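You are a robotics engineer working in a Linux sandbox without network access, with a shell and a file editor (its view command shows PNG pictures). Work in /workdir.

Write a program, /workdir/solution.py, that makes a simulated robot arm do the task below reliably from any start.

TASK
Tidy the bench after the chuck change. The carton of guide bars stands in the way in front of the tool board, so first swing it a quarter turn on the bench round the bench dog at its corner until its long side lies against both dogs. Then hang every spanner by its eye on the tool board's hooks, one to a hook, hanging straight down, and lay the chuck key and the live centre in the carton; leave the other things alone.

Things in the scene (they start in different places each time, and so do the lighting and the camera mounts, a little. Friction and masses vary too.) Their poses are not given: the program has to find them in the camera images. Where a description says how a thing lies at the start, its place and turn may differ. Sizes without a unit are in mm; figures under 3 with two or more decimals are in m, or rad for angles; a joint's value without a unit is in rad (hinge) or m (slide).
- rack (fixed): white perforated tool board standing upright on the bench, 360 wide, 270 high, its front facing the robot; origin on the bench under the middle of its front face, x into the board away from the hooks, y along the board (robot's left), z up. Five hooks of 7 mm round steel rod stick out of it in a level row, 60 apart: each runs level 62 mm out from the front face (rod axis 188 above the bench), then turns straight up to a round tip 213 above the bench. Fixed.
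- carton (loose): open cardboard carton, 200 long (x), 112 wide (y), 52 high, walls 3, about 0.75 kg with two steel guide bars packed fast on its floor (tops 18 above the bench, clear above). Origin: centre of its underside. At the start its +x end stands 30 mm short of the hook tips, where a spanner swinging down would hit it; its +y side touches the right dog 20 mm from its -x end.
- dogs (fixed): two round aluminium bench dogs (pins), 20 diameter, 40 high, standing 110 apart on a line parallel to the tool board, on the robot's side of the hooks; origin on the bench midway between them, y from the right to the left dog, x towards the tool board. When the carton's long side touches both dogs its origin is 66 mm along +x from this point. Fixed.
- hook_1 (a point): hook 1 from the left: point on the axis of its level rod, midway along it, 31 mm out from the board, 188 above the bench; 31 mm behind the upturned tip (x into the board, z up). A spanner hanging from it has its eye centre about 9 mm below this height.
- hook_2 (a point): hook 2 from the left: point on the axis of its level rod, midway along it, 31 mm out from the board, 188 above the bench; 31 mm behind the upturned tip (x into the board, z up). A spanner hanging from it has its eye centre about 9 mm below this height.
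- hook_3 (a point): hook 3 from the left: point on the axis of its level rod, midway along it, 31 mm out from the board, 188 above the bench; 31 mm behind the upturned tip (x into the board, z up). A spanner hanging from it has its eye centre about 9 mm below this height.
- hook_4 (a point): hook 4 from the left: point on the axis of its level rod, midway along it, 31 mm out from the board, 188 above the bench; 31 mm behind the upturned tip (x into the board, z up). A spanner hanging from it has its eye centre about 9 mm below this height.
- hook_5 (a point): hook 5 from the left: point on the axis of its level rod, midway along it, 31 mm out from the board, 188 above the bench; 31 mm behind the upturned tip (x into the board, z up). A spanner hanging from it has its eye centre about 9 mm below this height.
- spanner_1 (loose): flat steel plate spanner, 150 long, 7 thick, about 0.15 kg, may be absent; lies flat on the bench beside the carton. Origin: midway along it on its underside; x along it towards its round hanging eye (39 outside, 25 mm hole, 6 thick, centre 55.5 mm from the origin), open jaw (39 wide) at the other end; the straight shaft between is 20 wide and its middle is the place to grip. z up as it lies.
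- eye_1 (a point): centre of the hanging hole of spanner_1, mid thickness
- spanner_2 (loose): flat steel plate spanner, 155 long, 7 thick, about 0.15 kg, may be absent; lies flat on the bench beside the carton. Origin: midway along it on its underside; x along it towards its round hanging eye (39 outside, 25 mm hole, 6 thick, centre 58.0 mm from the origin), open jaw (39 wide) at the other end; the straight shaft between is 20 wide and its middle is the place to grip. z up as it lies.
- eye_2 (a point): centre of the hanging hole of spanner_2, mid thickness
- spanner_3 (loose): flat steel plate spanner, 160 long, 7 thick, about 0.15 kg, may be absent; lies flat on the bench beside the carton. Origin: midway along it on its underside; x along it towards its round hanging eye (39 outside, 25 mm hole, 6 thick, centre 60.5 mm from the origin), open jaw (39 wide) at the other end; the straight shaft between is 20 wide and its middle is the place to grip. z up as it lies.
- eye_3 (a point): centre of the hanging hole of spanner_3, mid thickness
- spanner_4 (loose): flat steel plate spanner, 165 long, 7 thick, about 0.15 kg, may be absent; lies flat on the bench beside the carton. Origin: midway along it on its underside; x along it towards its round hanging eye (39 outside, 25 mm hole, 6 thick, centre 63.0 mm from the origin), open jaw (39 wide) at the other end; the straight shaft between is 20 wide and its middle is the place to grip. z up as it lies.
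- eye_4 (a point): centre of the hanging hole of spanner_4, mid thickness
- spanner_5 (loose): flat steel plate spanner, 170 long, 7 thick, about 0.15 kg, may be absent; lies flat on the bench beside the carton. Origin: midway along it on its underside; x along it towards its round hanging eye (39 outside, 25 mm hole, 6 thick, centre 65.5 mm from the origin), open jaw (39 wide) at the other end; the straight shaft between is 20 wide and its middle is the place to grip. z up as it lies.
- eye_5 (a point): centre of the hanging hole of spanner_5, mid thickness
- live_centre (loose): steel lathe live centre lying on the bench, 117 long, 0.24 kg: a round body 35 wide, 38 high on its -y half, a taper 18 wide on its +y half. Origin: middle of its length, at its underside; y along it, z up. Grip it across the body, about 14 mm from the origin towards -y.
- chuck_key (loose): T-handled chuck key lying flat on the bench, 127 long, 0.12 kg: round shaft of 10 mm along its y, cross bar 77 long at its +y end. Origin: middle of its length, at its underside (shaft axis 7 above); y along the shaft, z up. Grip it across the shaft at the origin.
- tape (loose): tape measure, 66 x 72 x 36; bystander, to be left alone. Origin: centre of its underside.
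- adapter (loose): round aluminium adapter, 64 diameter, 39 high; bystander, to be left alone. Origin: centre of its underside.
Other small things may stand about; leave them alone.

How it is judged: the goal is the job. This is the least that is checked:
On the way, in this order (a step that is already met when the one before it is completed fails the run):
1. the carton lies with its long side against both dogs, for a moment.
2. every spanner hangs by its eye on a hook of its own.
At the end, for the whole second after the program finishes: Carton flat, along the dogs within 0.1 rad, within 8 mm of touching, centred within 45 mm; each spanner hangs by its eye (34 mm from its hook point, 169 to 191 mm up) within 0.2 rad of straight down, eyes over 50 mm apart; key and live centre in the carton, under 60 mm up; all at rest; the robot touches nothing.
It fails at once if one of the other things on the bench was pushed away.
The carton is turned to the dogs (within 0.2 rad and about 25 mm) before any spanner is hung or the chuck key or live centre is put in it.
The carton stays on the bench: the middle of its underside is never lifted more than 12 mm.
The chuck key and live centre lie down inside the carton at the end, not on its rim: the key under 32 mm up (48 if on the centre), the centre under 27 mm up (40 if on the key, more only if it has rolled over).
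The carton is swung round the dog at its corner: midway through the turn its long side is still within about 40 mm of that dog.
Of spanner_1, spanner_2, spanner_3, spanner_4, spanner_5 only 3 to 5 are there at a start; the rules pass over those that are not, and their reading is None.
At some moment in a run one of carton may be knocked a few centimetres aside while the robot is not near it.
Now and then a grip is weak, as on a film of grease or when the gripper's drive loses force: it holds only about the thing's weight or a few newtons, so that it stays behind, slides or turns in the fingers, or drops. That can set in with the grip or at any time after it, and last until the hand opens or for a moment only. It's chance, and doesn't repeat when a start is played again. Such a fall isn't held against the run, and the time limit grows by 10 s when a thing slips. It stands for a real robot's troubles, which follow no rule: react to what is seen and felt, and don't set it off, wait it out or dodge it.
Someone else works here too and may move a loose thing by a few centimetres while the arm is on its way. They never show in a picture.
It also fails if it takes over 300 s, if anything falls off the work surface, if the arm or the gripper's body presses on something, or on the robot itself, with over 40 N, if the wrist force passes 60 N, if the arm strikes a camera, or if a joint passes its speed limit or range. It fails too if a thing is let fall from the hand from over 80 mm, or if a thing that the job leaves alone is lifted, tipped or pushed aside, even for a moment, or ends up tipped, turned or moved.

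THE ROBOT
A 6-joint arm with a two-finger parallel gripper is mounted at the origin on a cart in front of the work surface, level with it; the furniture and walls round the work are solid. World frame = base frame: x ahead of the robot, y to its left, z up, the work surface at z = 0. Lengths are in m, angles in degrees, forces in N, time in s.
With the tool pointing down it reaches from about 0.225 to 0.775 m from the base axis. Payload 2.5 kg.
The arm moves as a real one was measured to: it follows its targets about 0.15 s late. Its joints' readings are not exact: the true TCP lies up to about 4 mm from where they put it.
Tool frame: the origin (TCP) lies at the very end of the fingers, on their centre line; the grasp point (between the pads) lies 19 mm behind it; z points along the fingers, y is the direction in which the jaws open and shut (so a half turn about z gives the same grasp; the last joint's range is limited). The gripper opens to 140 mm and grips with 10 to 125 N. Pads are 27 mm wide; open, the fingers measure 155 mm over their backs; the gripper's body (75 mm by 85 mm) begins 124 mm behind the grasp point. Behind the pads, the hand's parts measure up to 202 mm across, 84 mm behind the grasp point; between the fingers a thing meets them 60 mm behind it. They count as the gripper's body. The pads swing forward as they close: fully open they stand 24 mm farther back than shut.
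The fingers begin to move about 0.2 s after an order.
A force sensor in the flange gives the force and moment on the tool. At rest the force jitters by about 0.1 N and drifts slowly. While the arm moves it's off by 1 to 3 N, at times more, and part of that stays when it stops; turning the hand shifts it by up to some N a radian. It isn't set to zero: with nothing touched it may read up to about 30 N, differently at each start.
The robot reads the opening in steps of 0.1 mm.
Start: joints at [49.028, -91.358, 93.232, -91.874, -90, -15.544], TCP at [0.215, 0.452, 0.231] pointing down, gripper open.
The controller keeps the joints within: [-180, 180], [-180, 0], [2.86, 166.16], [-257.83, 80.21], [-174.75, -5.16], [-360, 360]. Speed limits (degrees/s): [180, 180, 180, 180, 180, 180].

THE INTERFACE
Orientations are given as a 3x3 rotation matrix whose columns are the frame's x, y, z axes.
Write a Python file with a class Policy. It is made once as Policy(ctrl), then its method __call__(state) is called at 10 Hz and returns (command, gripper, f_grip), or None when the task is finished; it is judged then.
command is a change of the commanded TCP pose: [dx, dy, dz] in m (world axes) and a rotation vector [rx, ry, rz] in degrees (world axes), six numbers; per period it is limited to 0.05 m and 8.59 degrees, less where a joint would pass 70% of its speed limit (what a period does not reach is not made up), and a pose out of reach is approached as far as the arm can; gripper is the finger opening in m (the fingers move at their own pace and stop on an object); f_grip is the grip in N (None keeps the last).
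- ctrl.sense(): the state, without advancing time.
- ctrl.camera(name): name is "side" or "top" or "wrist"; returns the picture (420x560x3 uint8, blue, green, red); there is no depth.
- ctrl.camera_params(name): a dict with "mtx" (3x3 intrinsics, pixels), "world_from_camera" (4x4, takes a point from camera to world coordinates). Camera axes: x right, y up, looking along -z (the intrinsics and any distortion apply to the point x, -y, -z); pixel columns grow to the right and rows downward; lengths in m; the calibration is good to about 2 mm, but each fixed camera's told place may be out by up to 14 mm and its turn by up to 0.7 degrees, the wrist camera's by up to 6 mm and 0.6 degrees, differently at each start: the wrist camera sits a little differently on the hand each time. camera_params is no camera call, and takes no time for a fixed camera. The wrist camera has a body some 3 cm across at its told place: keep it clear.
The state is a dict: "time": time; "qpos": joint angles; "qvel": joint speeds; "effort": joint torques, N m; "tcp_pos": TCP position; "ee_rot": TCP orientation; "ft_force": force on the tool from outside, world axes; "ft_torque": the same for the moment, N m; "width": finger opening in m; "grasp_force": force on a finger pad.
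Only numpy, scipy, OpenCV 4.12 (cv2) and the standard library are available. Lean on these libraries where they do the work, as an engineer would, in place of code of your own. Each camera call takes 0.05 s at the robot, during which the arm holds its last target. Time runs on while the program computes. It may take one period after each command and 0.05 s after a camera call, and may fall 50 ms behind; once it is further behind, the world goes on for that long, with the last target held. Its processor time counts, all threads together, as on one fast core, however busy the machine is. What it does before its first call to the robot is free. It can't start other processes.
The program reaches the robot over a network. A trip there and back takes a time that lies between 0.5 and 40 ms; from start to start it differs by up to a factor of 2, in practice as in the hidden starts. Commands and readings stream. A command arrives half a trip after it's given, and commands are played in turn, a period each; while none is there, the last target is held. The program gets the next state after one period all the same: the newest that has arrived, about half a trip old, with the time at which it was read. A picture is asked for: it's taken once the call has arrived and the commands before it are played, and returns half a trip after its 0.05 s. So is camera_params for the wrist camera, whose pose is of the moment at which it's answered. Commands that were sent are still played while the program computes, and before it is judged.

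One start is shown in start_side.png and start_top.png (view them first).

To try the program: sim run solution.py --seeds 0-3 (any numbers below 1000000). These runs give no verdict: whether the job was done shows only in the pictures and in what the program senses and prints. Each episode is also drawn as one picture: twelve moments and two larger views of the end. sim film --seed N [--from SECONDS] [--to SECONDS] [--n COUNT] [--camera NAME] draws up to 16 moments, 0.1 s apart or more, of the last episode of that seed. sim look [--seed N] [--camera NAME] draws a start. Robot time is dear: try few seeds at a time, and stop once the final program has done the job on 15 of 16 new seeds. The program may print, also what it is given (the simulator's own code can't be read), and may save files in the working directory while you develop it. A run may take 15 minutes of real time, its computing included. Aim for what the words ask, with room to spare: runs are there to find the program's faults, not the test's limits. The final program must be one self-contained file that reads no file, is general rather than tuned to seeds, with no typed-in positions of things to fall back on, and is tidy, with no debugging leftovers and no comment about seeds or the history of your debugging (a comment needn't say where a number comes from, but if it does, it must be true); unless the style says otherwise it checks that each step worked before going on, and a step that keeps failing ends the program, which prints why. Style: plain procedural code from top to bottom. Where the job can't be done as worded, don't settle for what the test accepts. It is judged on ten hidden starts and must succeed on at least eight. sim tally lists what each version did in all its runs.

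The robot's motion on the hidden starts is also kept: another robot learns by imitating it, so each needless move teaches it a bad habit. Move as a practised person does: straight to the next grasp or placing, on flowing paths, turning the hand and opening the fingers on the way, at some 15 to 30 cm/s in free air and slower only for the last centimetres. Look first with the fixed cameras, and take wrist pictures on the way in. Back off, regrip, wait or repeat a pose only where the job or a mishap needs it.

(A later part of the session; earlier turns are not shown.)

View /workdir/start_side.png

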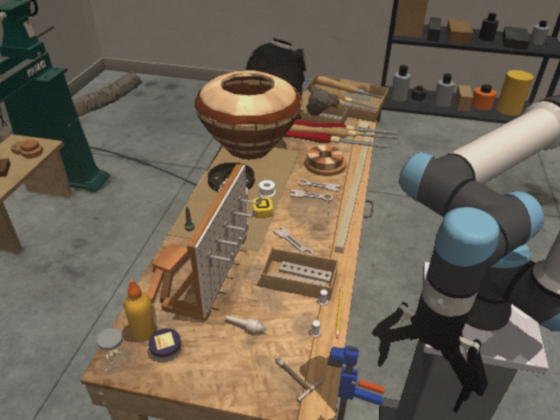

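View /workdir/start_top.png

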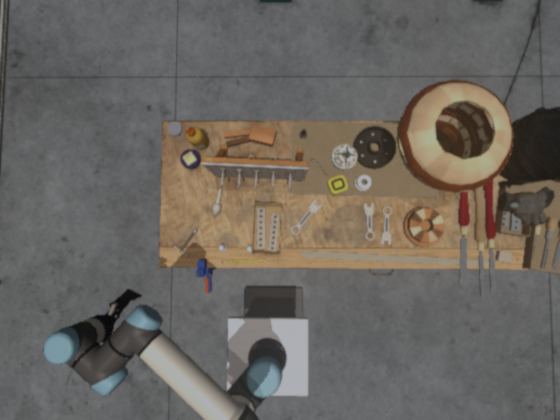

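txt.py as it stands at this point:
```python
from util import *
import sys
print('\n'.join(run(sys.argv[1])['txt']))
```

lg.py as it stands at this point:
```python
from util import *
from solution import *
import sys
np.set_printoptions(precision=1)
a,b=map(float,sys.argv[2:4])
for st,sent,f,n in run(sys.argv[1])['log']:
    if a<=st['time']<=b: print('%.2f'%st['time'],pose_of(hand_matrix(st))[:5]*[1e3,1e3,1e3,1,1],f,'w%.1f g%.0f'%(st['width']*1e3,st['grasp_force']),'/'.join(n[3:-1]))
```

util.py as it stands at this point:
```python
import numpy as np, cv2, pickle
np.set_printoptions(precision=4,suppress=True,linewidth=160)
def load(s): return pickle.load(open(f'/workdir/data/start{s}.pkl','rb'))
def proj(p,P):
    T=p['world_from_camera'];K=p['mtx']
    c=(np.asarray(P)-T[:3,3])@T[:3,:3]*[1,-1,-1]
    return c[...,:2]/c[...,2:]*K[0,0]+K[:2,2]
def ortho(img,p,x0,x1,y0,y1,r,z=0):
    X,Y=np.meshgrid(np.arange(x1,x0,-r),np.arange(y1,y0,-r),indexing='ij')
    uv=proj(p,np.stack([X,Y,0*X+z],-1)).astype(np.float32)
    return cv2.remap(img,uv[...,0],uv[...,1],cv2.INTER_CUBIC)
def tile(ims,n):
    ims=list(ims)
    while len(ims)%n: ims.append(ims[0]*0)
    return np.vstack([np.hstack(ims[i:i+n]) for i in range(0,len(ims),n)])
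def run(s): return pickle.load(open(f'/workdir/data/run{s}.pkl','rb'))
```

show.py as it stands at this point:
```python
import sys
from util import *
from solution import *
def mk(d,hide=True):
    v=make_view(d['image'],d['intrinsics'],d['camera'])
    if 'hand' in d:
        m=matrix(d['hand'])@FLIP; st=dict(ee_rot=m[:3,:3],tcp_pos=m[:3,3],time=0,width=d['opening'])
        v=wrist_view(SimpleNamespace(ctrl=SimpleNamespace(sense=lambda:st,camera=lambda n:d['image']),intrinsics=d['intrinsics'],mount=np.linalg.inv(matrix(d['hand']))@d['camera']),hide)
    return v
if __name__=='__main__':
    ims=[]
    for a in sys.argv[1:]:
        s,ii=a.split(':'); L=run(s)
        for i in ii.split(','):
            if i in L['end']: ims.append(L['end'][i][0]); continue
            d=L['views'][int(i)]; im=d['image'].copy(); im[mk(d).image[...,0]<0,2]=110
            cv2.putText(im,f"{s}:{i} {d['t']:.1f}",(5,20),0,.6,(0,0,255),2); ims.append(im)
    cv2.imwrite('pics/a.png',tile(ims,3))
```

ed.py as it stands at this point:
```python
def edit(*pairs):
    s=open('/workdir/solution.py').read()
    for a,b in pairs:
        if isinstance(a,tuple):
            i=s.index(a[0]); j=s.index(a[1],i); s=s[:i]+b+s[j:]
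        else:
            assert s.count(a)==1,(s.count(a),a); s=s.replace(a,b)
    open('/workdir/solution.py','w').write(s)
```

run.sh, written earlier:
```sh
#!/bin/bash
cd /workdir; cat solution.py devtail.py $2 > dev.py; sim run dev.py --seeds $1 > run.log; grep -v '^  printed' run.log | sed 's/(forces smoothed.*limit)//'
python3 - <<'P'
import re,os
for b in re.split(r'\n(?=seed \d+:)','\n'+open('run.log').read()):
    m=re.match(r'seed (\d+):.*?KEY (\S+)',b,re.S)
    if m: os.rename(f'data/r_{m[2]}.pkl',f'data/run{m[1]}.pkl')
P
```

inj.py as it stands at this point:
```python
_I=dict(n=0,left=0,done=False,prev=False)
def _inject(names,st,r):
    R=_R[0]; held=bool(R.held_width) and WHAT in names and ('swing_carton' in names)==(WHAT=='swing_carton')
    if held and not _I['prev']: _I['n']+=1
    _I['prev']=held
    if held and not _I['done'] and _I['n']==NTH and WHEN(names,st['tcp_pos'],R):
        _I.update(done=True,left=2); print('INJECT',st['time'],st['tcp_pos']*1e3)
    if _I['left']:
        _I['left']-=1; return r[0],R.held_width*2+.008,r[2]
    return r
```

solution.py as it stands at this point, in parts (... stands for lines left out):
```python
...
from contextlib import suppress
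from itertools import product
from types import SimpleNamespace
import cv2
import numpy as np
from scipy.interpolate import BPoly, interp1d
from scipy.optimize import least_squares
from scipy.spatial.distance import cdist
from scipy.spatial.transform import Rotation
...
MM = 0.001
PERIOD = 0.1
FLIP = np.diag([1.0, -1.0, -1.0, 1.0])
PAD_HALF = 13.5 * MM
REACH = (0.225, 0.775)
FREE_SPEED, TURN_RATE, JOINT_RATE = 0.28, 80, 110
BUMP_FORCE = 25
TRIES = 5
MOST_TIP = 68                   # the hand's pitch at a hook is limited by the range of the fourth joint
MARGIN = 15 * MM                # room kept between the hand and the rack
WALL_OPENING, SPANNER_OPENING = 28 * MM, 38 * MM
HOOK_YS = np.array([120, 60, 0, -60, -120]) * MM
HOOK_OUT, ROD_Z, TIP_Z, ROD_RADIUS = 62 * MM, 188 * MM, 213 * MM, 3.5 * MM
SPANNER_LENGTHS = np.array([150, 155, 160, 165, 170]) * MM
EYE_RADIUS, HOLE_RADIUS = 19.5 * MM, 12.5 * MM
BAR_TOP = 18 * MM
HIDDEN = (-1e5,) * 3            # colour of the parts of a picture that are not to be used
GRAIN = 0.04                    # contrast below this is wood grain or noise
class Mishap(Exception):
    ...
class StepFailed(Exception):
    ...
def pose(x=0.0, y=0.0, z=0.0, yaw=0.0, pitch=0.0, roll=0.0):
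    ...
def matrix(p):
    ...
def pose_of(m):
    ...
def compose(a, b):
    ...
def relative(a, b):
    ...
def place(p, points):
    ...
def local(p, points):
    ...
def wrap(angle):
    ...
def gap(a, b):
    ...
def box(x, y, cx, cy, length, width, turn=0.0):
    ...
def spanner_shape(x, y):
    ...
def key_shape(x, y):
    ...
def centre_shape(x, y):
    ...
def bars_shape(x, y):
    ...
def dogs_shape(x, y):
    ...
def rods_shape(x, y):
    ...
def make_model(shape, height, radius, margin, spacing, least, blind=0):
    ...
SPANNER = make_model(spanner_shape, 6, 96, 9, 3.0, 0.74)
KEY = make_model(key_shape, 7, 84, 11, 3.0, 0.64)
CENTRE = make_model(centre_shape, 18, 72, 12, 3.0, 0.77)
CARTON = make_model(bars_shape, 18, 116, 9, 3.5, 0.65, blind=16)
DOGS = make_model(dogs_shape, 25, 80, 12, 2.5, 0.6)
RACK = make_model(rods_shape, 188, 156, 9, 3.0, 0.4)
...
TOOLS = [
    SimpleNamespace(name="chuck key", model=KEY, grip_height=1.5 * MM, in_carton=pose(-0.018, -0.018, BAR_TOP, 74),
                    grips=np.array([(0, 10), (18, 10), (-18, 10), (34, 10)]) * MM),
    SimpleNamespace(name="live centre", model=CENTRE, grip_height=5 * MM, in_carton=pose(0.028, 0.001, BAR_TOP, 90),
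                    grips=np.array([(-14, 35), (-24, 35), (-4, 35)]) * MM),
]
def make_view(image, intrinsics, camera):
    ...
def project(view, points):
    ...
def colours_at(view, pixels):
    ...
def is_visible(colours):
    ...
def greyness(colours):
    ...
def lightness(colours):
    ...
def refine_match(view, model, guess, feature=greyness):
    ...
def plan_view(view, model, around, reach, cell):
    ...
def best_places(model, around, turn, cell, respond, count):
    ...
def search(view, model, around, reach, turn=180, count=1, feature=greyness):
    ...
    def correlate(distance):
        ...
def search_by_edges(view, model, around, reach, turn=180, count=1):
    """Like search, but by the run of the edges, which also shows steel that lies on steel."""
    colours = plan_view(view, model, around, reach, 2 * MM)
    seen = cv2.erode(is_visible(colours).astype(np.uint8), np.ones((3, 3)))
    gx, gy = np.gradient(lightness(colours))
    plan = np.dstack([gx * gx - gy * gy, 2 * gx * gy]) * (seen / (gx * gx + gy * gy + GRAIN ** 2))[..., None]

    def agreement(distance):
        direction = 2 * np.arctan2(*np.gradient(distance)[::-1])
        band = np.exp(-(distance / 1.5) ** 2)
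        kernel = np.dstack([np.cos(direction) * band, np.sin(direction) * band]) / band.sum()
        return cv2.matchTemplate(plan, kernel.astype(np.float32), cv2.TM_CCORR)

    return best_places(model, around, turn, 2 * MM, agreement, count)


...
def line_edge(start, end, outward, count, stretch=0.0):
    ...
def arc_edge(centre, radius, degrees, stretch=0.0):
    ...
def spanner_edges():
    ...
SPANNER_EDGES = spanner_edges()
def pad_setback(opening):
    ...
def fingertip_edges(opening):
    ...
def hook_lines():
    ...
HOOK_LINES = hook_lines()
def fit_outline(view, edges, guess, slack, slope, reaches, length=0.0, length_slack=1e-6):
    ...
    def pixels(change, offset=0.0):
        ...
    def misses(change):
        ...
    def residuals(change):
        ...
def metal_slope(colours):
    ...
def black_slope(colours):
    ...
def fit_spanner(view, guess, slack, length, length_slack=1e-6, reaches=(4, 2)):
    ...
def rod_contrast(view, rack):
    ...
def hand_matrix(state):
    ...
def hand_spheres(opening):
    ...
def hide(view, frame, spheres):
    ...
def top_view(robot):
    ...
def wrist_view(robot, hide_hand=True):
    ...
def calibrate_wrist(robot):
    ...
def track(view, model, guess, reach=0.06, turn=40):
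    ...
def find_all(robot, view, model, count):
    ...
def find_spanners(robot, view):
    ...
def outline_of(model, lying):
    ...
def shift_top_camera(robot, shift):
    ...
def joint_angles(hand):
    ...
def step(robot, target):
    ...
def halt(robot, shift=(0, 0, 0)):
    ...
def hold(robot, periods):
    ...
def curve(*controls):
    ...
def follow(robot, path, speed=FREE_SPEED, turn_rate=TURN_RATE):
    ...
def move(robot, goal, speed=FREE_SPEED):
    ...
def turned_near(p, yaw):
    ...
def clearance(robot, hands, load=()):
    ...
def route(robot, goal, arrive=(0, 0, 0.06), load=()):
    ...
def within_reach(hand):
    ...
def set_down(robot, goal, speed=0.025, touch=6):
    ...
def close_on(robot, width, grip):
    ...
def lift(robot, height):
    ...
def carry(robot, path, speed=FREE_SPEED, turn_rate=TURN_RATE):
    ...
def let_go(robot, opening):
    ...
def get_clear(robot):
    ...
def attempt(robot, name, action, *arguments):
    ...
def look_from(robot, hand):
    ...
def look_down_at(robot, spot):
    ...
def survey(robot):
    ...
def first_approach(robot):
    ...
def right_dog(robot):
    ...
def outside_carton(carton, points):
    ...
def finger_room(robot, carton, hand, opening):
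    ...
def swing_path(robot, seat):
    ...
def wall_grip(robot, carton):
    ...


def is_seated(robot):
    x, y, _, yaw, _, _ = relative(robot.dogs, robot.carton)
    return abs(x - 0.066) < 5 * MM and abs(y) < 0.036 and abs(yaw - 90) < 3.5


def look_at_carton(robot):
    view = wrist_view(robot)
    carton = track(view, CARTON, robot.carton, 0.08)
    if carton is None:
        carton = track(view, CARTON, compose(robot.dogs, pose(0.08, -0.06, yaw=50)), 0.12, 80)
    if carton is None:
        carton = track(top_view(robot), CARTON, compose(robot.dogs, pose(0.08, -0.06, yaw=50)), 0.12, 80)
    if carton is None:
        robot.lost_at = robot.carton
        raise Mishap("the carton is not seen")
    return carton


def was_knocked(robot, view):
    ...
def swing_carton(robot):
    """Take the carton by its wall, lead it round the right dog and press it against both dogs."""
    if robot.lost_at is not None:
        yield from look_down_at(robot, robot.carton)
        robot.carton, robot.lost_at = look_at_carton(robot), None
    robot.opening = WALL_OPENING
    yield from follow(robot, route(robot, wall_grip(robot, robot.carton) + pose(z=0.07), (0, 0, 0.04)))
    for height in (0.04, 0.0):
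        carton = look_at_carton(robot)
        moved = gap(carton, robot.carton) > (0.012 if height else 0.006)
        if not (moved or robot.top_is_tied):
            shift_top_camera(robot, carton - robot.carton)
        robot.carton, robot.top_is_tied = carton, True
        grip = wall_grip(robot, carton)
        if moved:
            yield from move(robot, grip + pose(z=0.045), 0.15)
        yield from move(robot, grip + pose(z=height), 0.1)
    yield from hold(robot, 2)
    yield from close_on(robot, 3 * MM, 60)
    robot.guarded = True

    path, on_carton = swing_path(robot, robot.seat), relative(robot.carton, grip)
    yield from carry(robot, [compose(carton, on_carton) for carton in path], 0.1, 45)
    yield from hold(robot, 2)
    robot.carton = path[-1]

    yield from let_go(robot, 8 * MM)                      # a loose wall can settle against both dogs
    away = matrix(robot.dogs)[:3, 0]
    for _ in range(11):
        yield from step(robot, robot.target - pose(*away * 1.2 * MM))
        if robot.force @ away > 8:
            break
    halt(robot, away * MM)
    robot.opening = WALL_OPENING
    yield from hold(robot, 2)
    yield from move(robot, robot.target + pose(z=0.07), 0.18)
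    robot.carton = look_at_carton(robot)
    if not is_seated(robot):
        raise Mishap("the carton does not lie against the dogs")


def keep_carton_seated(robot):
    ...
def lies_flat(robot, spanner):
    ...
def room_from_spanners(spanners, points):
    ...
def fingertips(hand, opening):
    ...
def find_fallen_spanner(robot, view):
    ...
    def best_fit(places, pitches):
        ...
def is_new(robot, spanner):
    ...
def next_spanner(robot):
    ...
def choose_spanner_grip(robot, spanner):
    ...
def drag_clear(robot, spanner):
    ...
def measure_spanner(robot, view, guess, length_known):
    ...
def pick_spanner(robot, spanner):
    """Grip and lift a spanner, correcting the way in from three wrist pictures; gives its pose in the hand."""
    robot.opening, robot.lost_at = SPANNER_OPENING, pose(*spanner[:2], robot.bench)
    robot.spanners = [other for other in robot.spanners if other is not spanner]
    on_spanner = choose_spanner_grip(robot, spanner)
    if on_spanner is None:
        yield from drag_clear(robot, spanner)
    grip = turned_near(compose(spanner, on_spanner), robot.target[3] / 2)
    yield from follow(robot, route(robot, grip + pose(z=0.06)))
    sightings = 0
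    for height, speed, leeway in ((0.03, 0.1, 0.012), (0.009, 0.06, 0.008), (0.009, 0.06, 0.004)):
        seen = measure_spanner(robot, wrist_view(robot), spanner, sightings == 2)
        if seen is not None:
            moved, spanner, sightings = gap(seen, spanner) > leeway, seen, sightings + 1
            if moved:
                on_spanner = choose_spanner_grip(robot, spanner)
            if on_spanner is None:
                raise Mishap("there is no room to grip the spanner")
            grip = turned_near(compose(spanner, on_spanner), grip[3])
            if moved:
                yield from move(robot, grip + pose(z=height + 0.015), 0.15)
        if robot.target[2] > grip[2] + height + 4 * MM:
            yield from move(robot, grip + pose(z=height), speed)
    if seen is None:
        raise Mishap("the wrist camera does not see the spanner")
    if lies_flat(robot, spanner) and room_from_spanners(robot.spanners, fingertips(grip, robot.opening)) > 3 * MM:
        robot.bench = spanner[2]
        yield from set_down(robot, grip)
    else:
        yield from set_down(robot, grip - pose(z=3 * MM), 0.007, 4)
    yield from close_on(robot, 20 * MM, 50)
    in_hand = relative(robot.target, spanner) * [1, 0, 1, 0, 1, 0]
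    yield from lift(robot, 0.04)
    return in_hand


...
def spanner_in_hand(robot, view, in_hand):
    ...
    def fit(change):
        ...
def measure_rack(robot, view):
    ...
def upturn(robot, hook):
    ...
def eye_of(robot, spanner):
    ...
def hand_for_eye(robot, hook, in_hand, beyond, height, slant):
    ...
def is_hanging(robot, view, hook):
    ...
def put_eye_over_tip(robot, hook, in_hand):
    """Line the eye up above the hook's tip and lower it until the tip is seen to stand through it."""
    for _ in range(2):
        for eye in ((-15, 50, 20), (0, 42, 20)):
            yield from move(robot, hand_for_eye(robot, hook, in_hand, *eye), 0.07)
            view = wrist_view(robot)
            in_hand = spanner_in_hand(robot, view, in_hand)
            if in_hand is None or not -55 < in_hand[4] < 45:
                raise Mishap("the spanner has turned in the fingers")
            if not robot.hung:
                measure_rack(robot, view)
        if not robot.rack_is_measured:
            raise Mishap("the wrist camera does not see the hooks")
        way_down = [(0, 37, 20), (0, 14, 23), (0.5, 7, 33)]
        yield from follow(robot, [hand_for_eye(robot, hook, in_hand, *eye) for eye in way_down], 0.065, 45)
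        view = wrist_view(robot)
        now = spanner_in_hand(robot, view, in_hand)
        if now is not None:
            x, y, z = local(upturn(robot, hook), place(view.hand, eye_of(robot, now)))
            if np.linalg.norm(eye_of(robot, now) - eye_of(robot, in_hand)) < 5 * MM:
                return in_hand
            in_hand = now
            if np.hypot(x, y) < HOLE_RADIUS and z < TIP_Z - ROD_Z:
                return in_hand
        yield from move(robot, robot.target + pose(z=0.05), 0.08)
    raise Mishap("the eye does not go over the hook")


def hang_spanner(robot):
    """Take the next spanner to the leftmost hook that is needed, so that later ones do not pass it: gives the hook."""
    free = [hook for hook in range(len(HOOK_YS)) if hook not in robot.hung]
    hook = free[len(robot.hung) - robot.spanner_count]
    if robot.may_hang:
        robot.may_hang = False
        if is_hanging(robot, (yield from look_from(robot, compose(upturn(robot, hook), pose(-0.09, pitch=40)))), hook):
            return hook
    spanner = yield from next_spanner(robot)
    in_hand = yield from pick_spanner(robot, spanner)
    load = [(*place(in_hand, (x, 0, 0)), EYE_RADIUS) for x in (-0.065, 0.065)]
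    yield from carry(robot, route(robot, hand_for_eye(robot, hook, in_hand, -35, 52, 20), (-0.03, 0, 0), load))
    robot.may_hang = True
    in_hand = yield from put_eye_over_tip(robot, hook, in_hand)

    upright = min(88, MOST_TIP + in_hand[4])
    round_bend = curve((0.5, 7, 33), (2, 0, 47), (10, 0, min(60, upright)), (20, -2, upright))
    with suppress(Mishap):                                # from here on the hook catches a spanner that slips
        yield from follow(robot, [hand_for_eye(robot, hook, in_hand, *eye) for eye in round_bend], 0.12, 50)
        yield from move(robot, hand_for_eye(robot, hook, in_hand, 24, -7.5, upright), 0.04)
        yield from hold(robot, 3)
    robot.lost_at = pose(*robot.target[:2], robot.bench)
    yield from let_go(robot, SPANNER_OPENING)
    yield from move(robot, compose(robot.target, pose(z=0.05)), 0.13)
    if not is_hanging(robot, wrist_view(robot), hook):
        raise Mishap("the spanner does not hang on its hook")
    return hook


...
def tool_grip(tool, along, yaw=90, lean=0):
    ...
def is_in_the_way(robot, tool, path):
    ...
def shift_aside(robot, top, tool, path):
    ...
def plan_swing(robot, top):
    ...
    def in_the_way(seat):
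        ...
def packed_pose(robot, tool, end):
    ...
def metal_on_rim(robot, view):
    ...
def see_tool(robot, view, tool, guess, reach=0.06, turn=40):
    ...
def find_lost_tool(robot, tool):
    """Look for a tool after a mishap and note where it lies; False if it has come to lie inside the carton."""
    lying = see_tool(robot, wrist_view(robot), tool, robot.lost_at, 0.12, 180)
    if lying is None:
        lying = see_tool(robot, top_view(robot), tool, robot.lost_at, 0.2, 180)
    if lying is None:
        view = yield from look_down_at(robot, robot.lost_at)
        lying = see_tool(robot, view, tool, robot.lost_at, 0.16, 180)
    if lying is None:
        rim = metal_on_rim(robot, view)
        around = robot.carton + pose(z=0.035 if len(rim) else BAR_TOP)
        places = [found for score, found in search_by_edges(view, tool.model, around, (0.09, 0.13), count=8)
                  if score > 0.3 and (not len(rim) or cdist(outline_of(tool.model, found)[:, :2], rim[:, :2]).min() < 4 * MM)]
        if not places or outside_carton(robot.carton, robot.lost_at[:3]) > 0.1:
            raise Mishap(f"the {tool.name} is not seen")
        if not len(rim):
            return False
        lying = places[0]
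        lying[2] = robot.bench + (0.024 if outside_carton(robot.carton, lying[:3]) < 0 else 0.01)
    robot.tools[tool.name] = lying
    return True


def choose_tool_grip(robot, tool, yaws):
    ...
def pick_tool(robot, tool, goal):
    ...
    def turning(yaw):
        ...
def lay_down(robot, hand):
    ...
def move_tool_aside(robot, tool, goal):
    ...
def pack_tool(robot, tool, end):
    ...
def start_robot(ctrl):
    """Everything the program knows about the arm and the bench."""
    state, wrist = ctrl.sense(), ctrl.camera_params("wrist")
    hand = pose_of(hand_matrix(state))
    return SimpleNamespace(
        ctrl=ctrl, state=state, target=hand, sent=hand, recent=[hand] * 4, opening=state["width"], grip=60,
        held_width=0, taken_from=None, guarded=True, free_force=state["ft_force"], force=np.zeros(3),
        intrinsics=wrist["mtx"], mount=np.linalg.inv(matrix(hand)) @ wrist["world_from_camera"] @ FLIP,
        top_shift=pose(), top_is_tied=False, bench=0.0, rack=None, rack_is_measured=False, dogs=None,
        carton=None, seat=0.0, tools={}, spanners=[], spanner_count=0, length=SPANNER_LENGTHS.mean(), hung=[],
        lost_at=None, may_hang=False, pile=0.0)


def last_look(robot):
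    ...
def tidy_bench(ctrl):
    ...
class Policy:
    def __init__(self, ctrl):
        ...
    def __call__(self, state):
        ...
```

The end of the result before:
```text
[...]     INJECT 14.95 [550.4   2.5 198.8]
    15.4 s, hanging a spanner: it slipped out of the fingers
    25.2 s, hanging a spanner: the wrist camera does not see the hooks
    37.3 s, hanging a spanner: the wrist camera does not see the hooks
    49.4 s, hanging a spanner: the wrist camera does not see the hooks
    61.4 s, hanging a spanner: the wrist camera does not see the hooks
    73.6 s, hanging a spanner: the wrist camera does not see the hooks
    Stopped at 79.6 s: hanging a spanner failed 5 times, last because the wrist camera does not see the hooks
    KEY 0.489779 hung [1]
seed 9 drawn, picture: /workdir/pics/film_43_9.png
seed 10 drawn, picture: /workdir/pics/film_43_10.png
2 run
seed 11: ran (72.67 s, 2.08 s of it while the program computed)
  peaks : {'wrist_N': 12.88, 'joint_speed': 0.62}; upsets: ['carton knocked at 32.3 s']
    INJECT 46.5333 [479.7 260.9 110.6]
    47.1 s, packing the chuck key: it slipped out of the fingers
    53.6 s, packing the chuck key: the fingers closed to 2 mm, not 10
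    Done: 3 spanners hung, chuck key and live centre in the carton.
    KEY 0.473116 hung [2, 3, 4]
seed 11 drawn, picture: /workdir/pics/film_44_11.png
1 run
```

```bash
cd /workdir; python3 txt.py 11 | awk '$1>47 && $1<60' | cut -c1-170;  python3 lg.py 11 52.5 53.7; python3 txt.py 7 | awk '$1>14 && $1<21' | cut -c1-170; python3 txt.py 9 | awk '$1>20.8 && $1<24' | cut -c1-170; A=$(python3 -c "
from util import *
print(' '.join(f'{s}:{i}' for s,a,b in((11,47,58),(9,20.9,23.5),(10,15.4,18)) for i,d in enumerate(run(s)['views']) if 'hand' in d and a<d['t']<b))"); python3 show.py $A 11:wrist
```

View /workdir/pics/a.png

```text
48.1 v37 track <see_tool None
48.1 v37 see_tool <find_lost_tool None
48.1 v38 track <see_tool None
48.1 v38 see_tool <find_lost_tool None
49.7 v39 track <was_knocked [492.1 112.    0.   86.1   0.    0. ]
49.7 v39 was_knocked <look_down_at False
49.7 v39 track <see_tool None
49.7 v39 see_tool <find_lost_tool None
49.7 v39 search_by_edges <find_lost_tool ((0.58281535, [539.6  73.2  35.  176.1   0.    0. ]), (0.5173623, [445.6 141.2  35.   -3.9   0.    0. ]), (0.5074233, [489.6  89.
49.7 v39 is_seated <keep_carton_seated True
49.7 v39 choose_tool_grip <pick_tool ([ 0.   0.   1.5 90.   0.   0. ], 0.0100)
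51.3 v40 track <see_tool None
51.3 v40 see_tool <pick_tool None
51.7 v41 track <see_tool None
51.7 v41 see_tool <pick_tool None
52.1 v42 track <see_tool None
52.1 v42 see_tool <pick_tool None
53.1 v43 track <was_knocked None
53.1 v43 was_knocked <pick_tool False
54.8 v44 track <see_tool None
54.8 v44 see_tool <find_lost_tool None
54.8 v45 track <see_tool None
54.8 v45 see_tool <find_lost_tool None
56.5 v46 track <was_knocked [494.3 112.7   0.   86.1   0.    0. ]
56.5 v46 was_knocked <look_down_at False
56.5 v46 track <see_tool None
56.5 v46 see_tool <find_lost_tool None
56.5 v46 search_by_edges <find_lost_tool ((0.50859386, [537.6  87.2  35.  176.1   0.    0. ]), (0.5008369, [541.6 117.2  35.   -3.9   0.    0. ]), (0.45477754, [503.6 169
56.5 v46 is_seated <keep_carton_seated True
56.5 v46 choose_tool_grip <pick_tool ([  0.    0.    1.5 -90.    0.    0. ], 0.0100)
57.7 v47 track <see_tool None
57.7 v47 see_tool <pick_tool None
58.2 v48 track <see_tool None
58.2 v48 see_tool <pick_tool None
58.5 v49 track <see_tool None
58.5 v49 see_tool <pick_tool None
59.6 v50 track <was_knocked [496.8 111.    0.   90.6   0.    0. ]
59.6 v50 was_knocked <pick_tool False
52.52 [545.6 143.2  47.8  86.1  -0. ] [-0.3  0.4 -1.1] w36.0 g0 pick_tool/set_down
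52.62 [545.6 143.2  41.4  86.1  -0. ] [ 0.1 -0.1 -0.7] w36.0 g0 pick_tool/set_down
52.72 [545.5 143.2  36.1  86.1  -0. ] [ 0.4 -0.6  0.5] w36.0 g0 pick_tool/set_down
52.82 [545.5 143.2  32.2  86.1  -0. ] [ 0.1 -0.1 -0.3] w36.0 g0 pick_tool/set_down
52.92 [545.5 143.2  29.8  86.1  -0. ] [-0.3 -0.3  0.5] w36.0 g0 pick_tool/set_down
53.02 [545.5 143.2  28.4  86.1  -0. ] [-0.4  0.1 -0.1] w36.0 g0 pick_tool/set_down
53.12 [545.5 143.2  27.6  86.1  -0. ] [-0.  -0.   0.4] w36.0 g0 pick_tool/close_on/hold
53.33 [545.5 143.2  27.3  86.1  -0. ] [ 0.2 -0.   0.2] w36.0 g0 pick_tool/close_on/hold
53.42 [545.5 143.2  27.2  86.1  -0. ] [0.  0.2 0.3] w36.0 g0 pick_tool/close_on/hold
53.52 [545.6 143.2  27.2  86.1  -0. ] [ 0.  -0.2  0.1] w13.7 g0 pick_tool/close_on/hold
53.62 [547.2 143.1  27.9  86.1   0. ] [12.8  0.7 -3.6] w1.8 g25 hold
15.0 v12 track <was_knocked None
15.0 v12 was_knocked <next_spanner False
15.0 v12 find_all <find_spanners ([ 545.  -472.8    1.4 -179.3    0.     0. ], [ 529.  -336.     1.4    6.9    0.     0. ], [ 524.  -402.5    1.4 -183.4    0.     0. ], [
15.0 v12 choose_spanner_grip <pick_spanner [24.3  0.   2.2  0.   5.   0. ]
16.1 v13 track <measure_spanner [548.  -10.2   1.4   0.7   0.    0. ]
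16.1 v13 fit_spanner <measure_spanner (0.7283, [545.6  -9.9   1.4   0.4  -0.    0. ], 0.1646)
16.1 v13 fit_spanner <measure_spanner (0.7358, [545.4 -10.1  -0.1   0.5  -0.    0. ], 0.1650)
16.6 v14 track <measure_spanner [546.9  -9.3   1.4   0.5   0.    0. ]
16.6 v14 fit_spanner <measure_spanner (0.9308, [545.   -9.5   1.4   0.3  -0.    0. ], 0.1666)
16.6 v14 fit_spanner <measure_spanner (0.9538, [545.7  -9.5   0.8   0.3  -0.   -0. ], 0.1650)
17.0 v15 track <measure_spanner [547.2  -9.5   1.4   0.3   0.    0. ]
17.0 v15 fit_spanner <measure_spanner (0.9000, [545.5  -9.3   1.4   0.3  -0.    0. ], 0.1657)
17.0 v15 fit_spanner <measure_spanner (0.8615, [545.9  -9.3  -0.6   0.3  -0.    0. ], 0.1650)
20.2 v16 spanner_in_hand <put_eye_over_tip [-24.9   0.1   0.3  -0.1  -7.8   0. ]
20.2 v16 fit_outline <measure_rack (1.00, [712.3  30.2   3.   -1.9  -0.   -0.1], 0.0000)
20.5 v17 spanner_in_hand <put_eye_over_tip [-24.9  -0.    0.7   0.   -8.2   0. ]
20.5 v17 fit_outline <measure_rack (0.94, [712.2  30.3   3.4  -1.9  -0.   -0.1], 0.0000)
22.2 v16 is_hanging <hang_spanner False
22.2 v17 track <was_knocked None
22.2 v17 was_knocked <next_spanner False
22.2 v17 find_all <find_spanners ([ 546.8 -403.2    0.5    0.     0.     0. ], [ 529.8 -265.5    0.5    2.7    0.     0. ], [ 514.1 -344.8    0.5 -176.4    0.     0. ], [
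23.5 v18 track <was_knocked [507.2  71.    0.   92.8   0.    0. ]
23.5 v18 was_knocked <look_down_at False
23.5 v18 find_fallen_spanner <next_spanner [637.   66.1  21.6   1.2 -16.2  -0.1]
23.5 v18 choose_spanner_grip <pick_spanner [ 6.9  0.   9.7  0.  40.   0. ]
```

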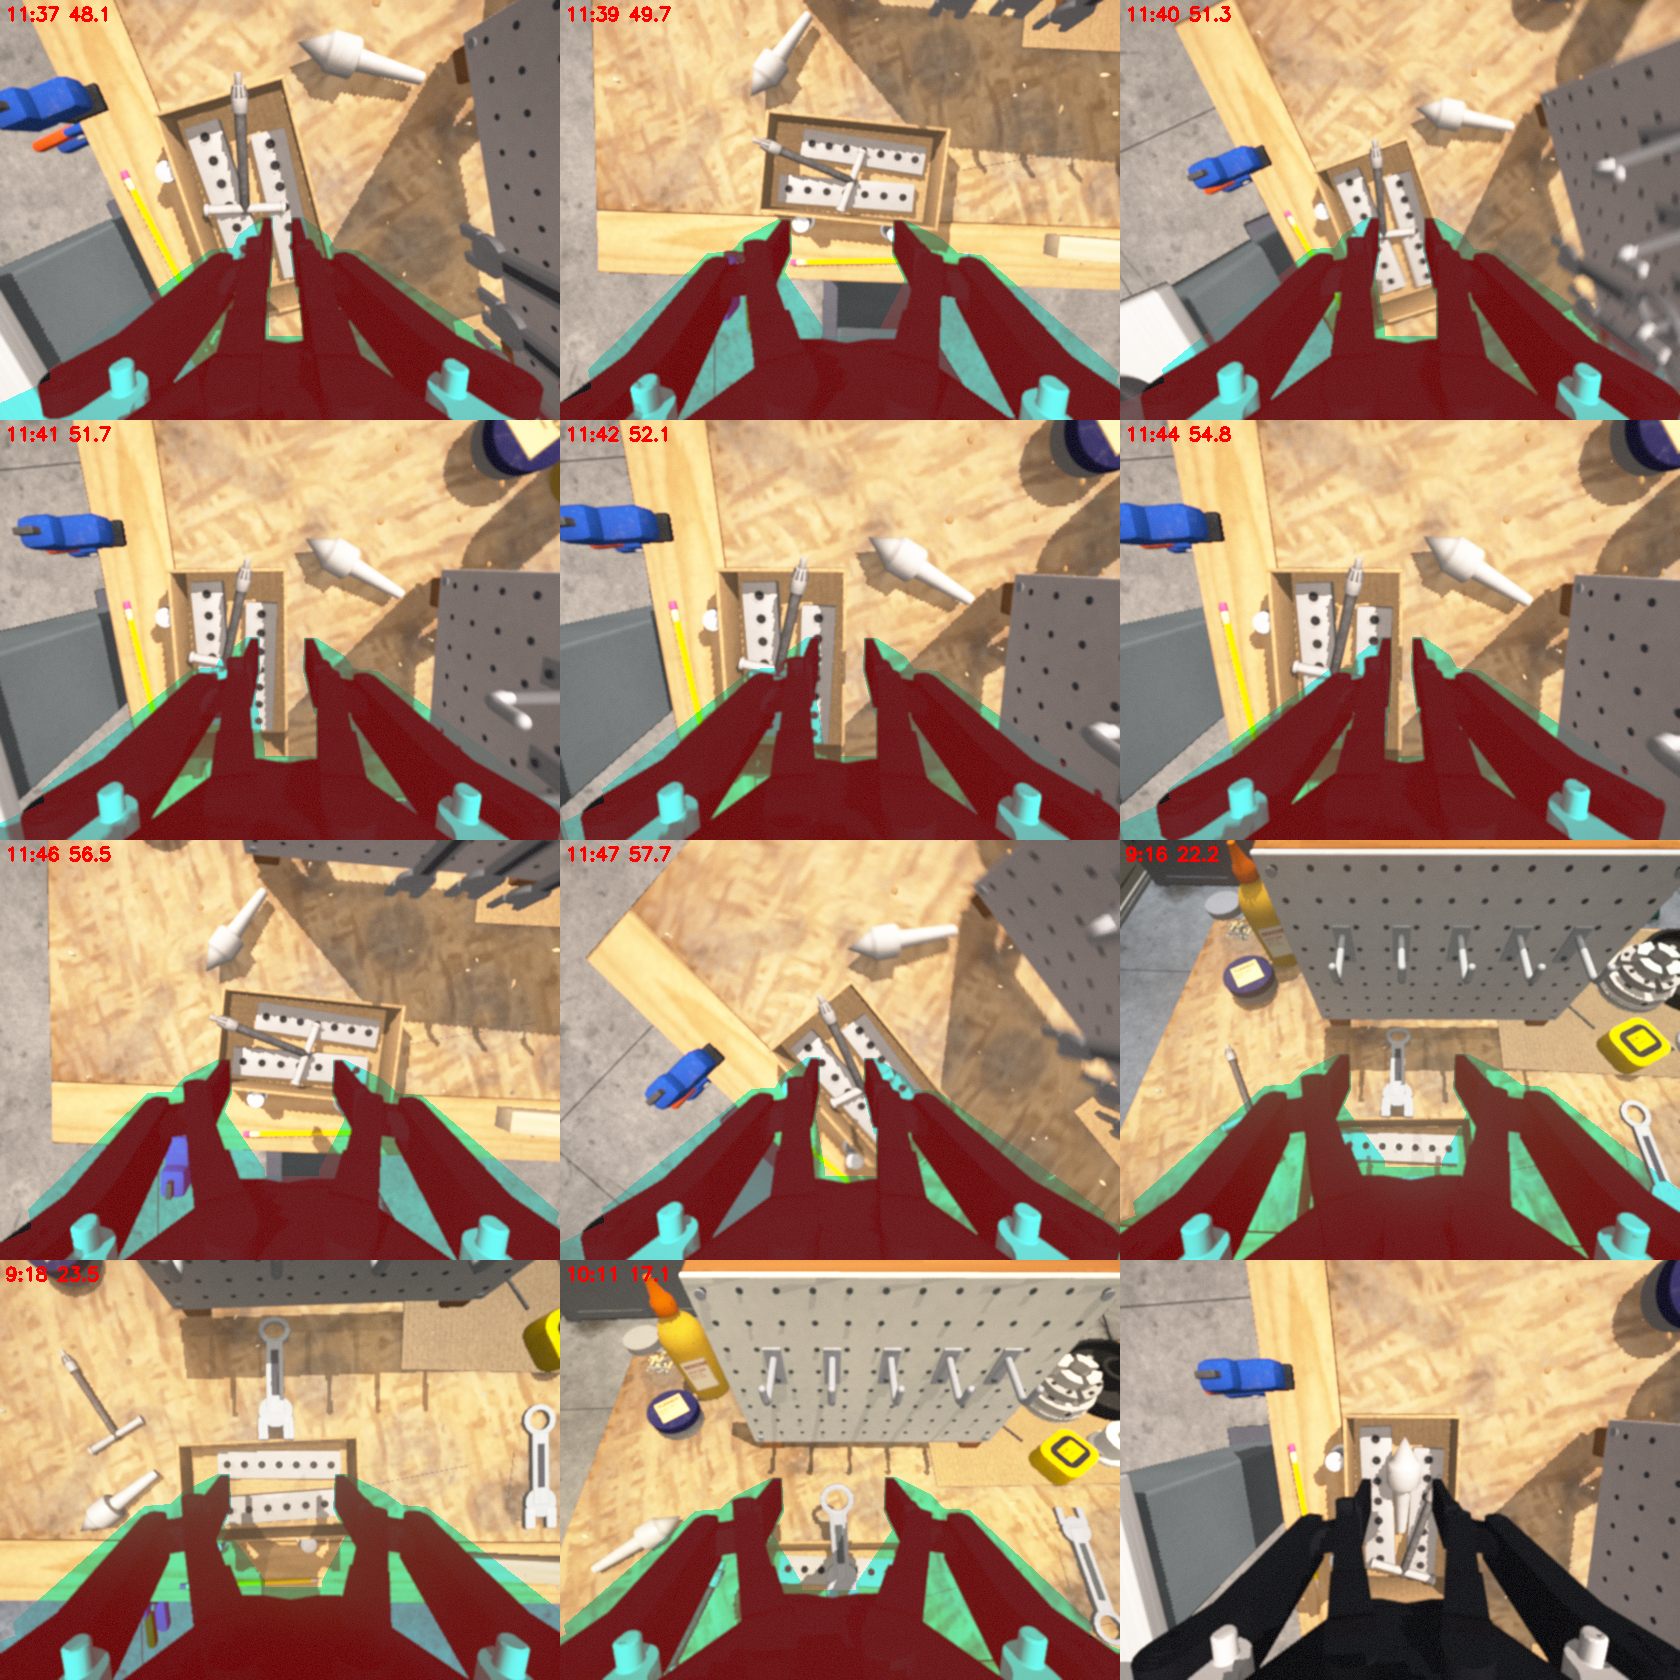

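```bash
cd /workdir; python3 - <<'E'
from ed import edit
edit(("    def agreement(distance):","""    grey = greyness(colours)
    wood = np.median(grey[seen > 0]) if seen.any() else 0
    plan = np.dstack([plan, np.clip((grey - wood) / 0.3, 0, 1) * seen - 1]).astype(np.float32)

    def agreement(distance):"""),
("[..., None]\n\n    grey","[..., None]\n    grey"),
("        kernel = np.dstack([np.cos(direction) * band, np.sin(direction) * band]) / band.sum()\n",
"        band, inside = band / band.sum(), (distance < -1) / (distance < -1).sum()\n        kernel = np.dstack([np.cos(direction) * band, np.sin(direction) * band, 0.6 * inside])\n"),
("Like search, but by the run of the edges, which also shows steel that lies on steel.","Like search, but by the run of the edges round metal, which also shows steel that lies on steel."),
("pose(-0.09, pitch=40)","pose(-0.08, 0, -0.03, pitch=58)"),
("        if is_hanging(robot, (yield from look_from(robot, compose(upturn(robot, hook), pose(-0.08, 0, -0.03, pitch=58)))), hook):","        view = yield from look_from(robot, compose(upturn(robot, hook), pose(-0.08, 0, -0.03, pitch=58)))\n        if is_hanging(robot, view, hook):"),
("            if not robot.hung:\n","            if not (robot.hung and robot.rack_is_measured):\n"),
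("        robot.bench = spanner[2]\n        yield from set_down(robot, grip)","        robot.heights.append(spanner[2])\n        robot.bench = np.median(robot.heights)\n        yield from set_down(robot, grip + pose(z=0.6 * (robot.bench - spanner[2])))"),
("bench=0.0, rack=None,","bench=0.0, heights=[], rack=None,"),("score > 0.3 and","score > 0.25 and"))
E
python3 - <<'E'
from show import *
R=run(11)
for i in (39,46):
    d=R['views'][i];v=mk(d);r=SimpleNamespace(carton=d['carton'],dogs=d['dogs'],bench=.002); print(metal_on_rim(r,v).mean(0))
    for a in search_by_edges(v,KEY,d['carton']+pose(z=.035),(.09,.13),count=4): print(a)
for s in (5,6,7,9,11):
    d=[d for d in run(s)['views'] if d['by']=='look_at_carton' and 'hand' in d][-1];v=mk(d)
    for m in KEY,CENTRE: print(s,[(round(float(a),2),relative(d['carton'],p)[[0,1,3]]) for a,p in search_by_edges(v,m,d['carton']+pose(z=.02),(.09,.13),count=2)])
E
mk(){ cat inj.py > $1; echo "WHAT,NTH,WHEN='$2',$3,lambda n,p,R:$4" >> $1; }
mk i4.py swing_carton 1 "p[1]>R.dogs[1]-.04"; cat >> i4.py <<'E'
_cs=choose_spanner_grip; _once=[1]
def choose_spanner_grip(r,s):
    if _once: _once.pop(); return None
    return _cs(r,s)
E
cat > i5.py <<'E'
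_cs=choose_spanner_grip; _k=[0]
def choose_spanner_grip(r,s):
    o=_cs(r,s); return o+pose([-.016,.02,0][min(_k[0],2)])
_h=[0]
def _inject(names,st,r):
    R=_R[0]
    if R.held_width and 'hang_spanner' in names and 'swing_carton' not in names:
        _h[0]+=1
        if _h[0]==1: _k[0]+=1
        if _k[0]<=2 and 6<=_h[0]<8: print('INJ',st['time']); return r[0],.0192,10
    else: _h[0]=0
    return r
E
./run.sh 10 i2.py; ./run.sh 11 i3.py; ./run.sh 8 i4.py; ./run.sh 22 i5.py
```

```text
[0.5167 0.2084 0.054 ]
(np.float32(0.40298453), array([  0.5016,   0.1692,   0.035 , 159.7477,   0.    ,   0.    ]))
(np.float32(0.21064442), array([  0.5236,   0.0932,   0.035 , 176.1113,   0.    ,   0.    ]))
(np.float32(0.20911297), array([ 0.5256,  0.1072,  0.035 , -7.9796,  0.    ,  0.    ]))
(np.float32(0.18552354), array([  0.4836,   0.1172,   0.035 , -20.2523,   0.    ,   0.    ]))
[0.5182 0.2083 0.054 ]
(np.float32(0.4165793), array([  0.5036,   0.1692,   0.035 , 159.7477,   0.    ,   0.    ]))
(np.float32(0.2454707), array([  0.5276,   0.0892,   0.035 , 176.1113,   0.    ,   0.    ]))
(np.float32(0.24216622), array([ 0.5296,  0.1092,  0.035 , -7.9796,  0.    ,  0.    ]))
(np.float32(0.19758666), array([ 0.5116,  0.1472,  0.035 , -3.8887,  0.    ,  0.    ]))
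5 [(0.41, array([-0.0228, -0.0213, 69.5455])), (0.3, array([-0.0189,  0.0149, 94.0909]))]
5 [(0.6, array([ 0.0201, -0.0009, 90.    ])), (0.4, array([ -0.0053,   0.0217, -90.    ]))]
6 [(0.24, array([-0.0299, -0.0049, 90.    ])), (0.2, array([  0.0116,   0.0143, -90.    ]))]
6 [(0.38, array([ -0.0179,  -0.0025, -85.2632])), (0.25, array([-0.01  , -0.0003, 94.7368]))]
7 [(0.34, array([-0.0117, -0.0142, 81.8182])), (0.17, array([ -0.0177,  -0.0143, -94.0909]))]
7 [(0.39, array([ 0.024 , -0.0015, 90.    ])), (0.25, array([  0.0321,  -0.0054, -80.5263]))]
9 [(0.33, array([-0.0167, -0.0132, 77.7273])), (0.22, array([  0.0005,   0.01  , -94.0909]))]
9 [(0.45, array([ 0.024 , -0.0012, 90.    ])), (0.34, array([ -0.0288,  -0.0166, -71.0526]))]
11 [(0.38, array([-0.0189, -0.0173, 77.7273])), (0.22, array([  0.0351,   0.0144, -90.    ]))]
11 [(0.4, array([ 0.0226, -0.0085, 94.7368])), (0.31, array([-0.0134, -0.0089, 75.7895]))]
seed 10: ran (84.43 s, 1.83 s of it while the program computed)
  peaks : {'wrist_N': 20.74, 'joint_speed': 0.62}; upsets: ['carton knocked at 58.9 s']
    INJECT 14.9333 [550.4   2.4 198.8]
    15.4 s, hanging a spanner: it slipped out of the fingers
    60.7 s: the carton has been knocked aside
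    Done: 4 spanners hung, chuck key and live centre in the carton.
    KEY 0.489779 hung [1, 2, 3, 4]
seed 10 drawn, picture: /workdir/pics/film_45_10.png
1 run
seed 11: ran (66.44 s, 1.82 s of it while the program computed)
  peaks : {'wrist_N': 11.14, 'joint_speed': 0.62}; upsets: ['carton knocked at 32.3 s']
    INJECT 46.5917 [479.7 260.3 110.6]
    47.2 s, packing the chuck key: it slipped out of the fingers
    Done: 3 spanners hung, chuck key and live centre in the carton.
    KEY 0.473116 hung [2, 3, 4]
seed 11 drawn, picture: /workdir/pics/film_46_11.png
1 run
seed 8: ran (70.47 s, 1.67 s of it while the program computed)
  peaks : {'wrist_N': 21.92, 'joint_speed': 0.62}; upsets: ['spanner_2 was moved 16 mm at 10.0 s', 'carton knocked at 29.2 s']
    INJECT 5.4667 [494.6  63.4  33.3]
    15.1 s, hanging a spanner: the spanner had to be pulled clear first
    35.3 s: the carton has been knocked aside
    Done: 3 spanners hung, chuck key and live centre in the carton.
    KEY 0.475256 hung [2, 3, 4]
seed 8 drawn, picture: /workdir/pics/film_47_8.png
1 run
seed 22: ran (59.61 s, 1.21 s of it while the program computed)
  peaks : {'wrist_N': 13.59, 'joint_speed': 0.62}
    INJ 13.4917
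    INJ 13.5917
    INJ 24.05
    INJ 24.15
    Done: 3 spanners hung, chuck key and live centre in the carton.
    KEY 0.497179 hung [2, 3, 4]
seed 22 drawn, picture: /workdir/pics/film_48_22.png
1 run
```

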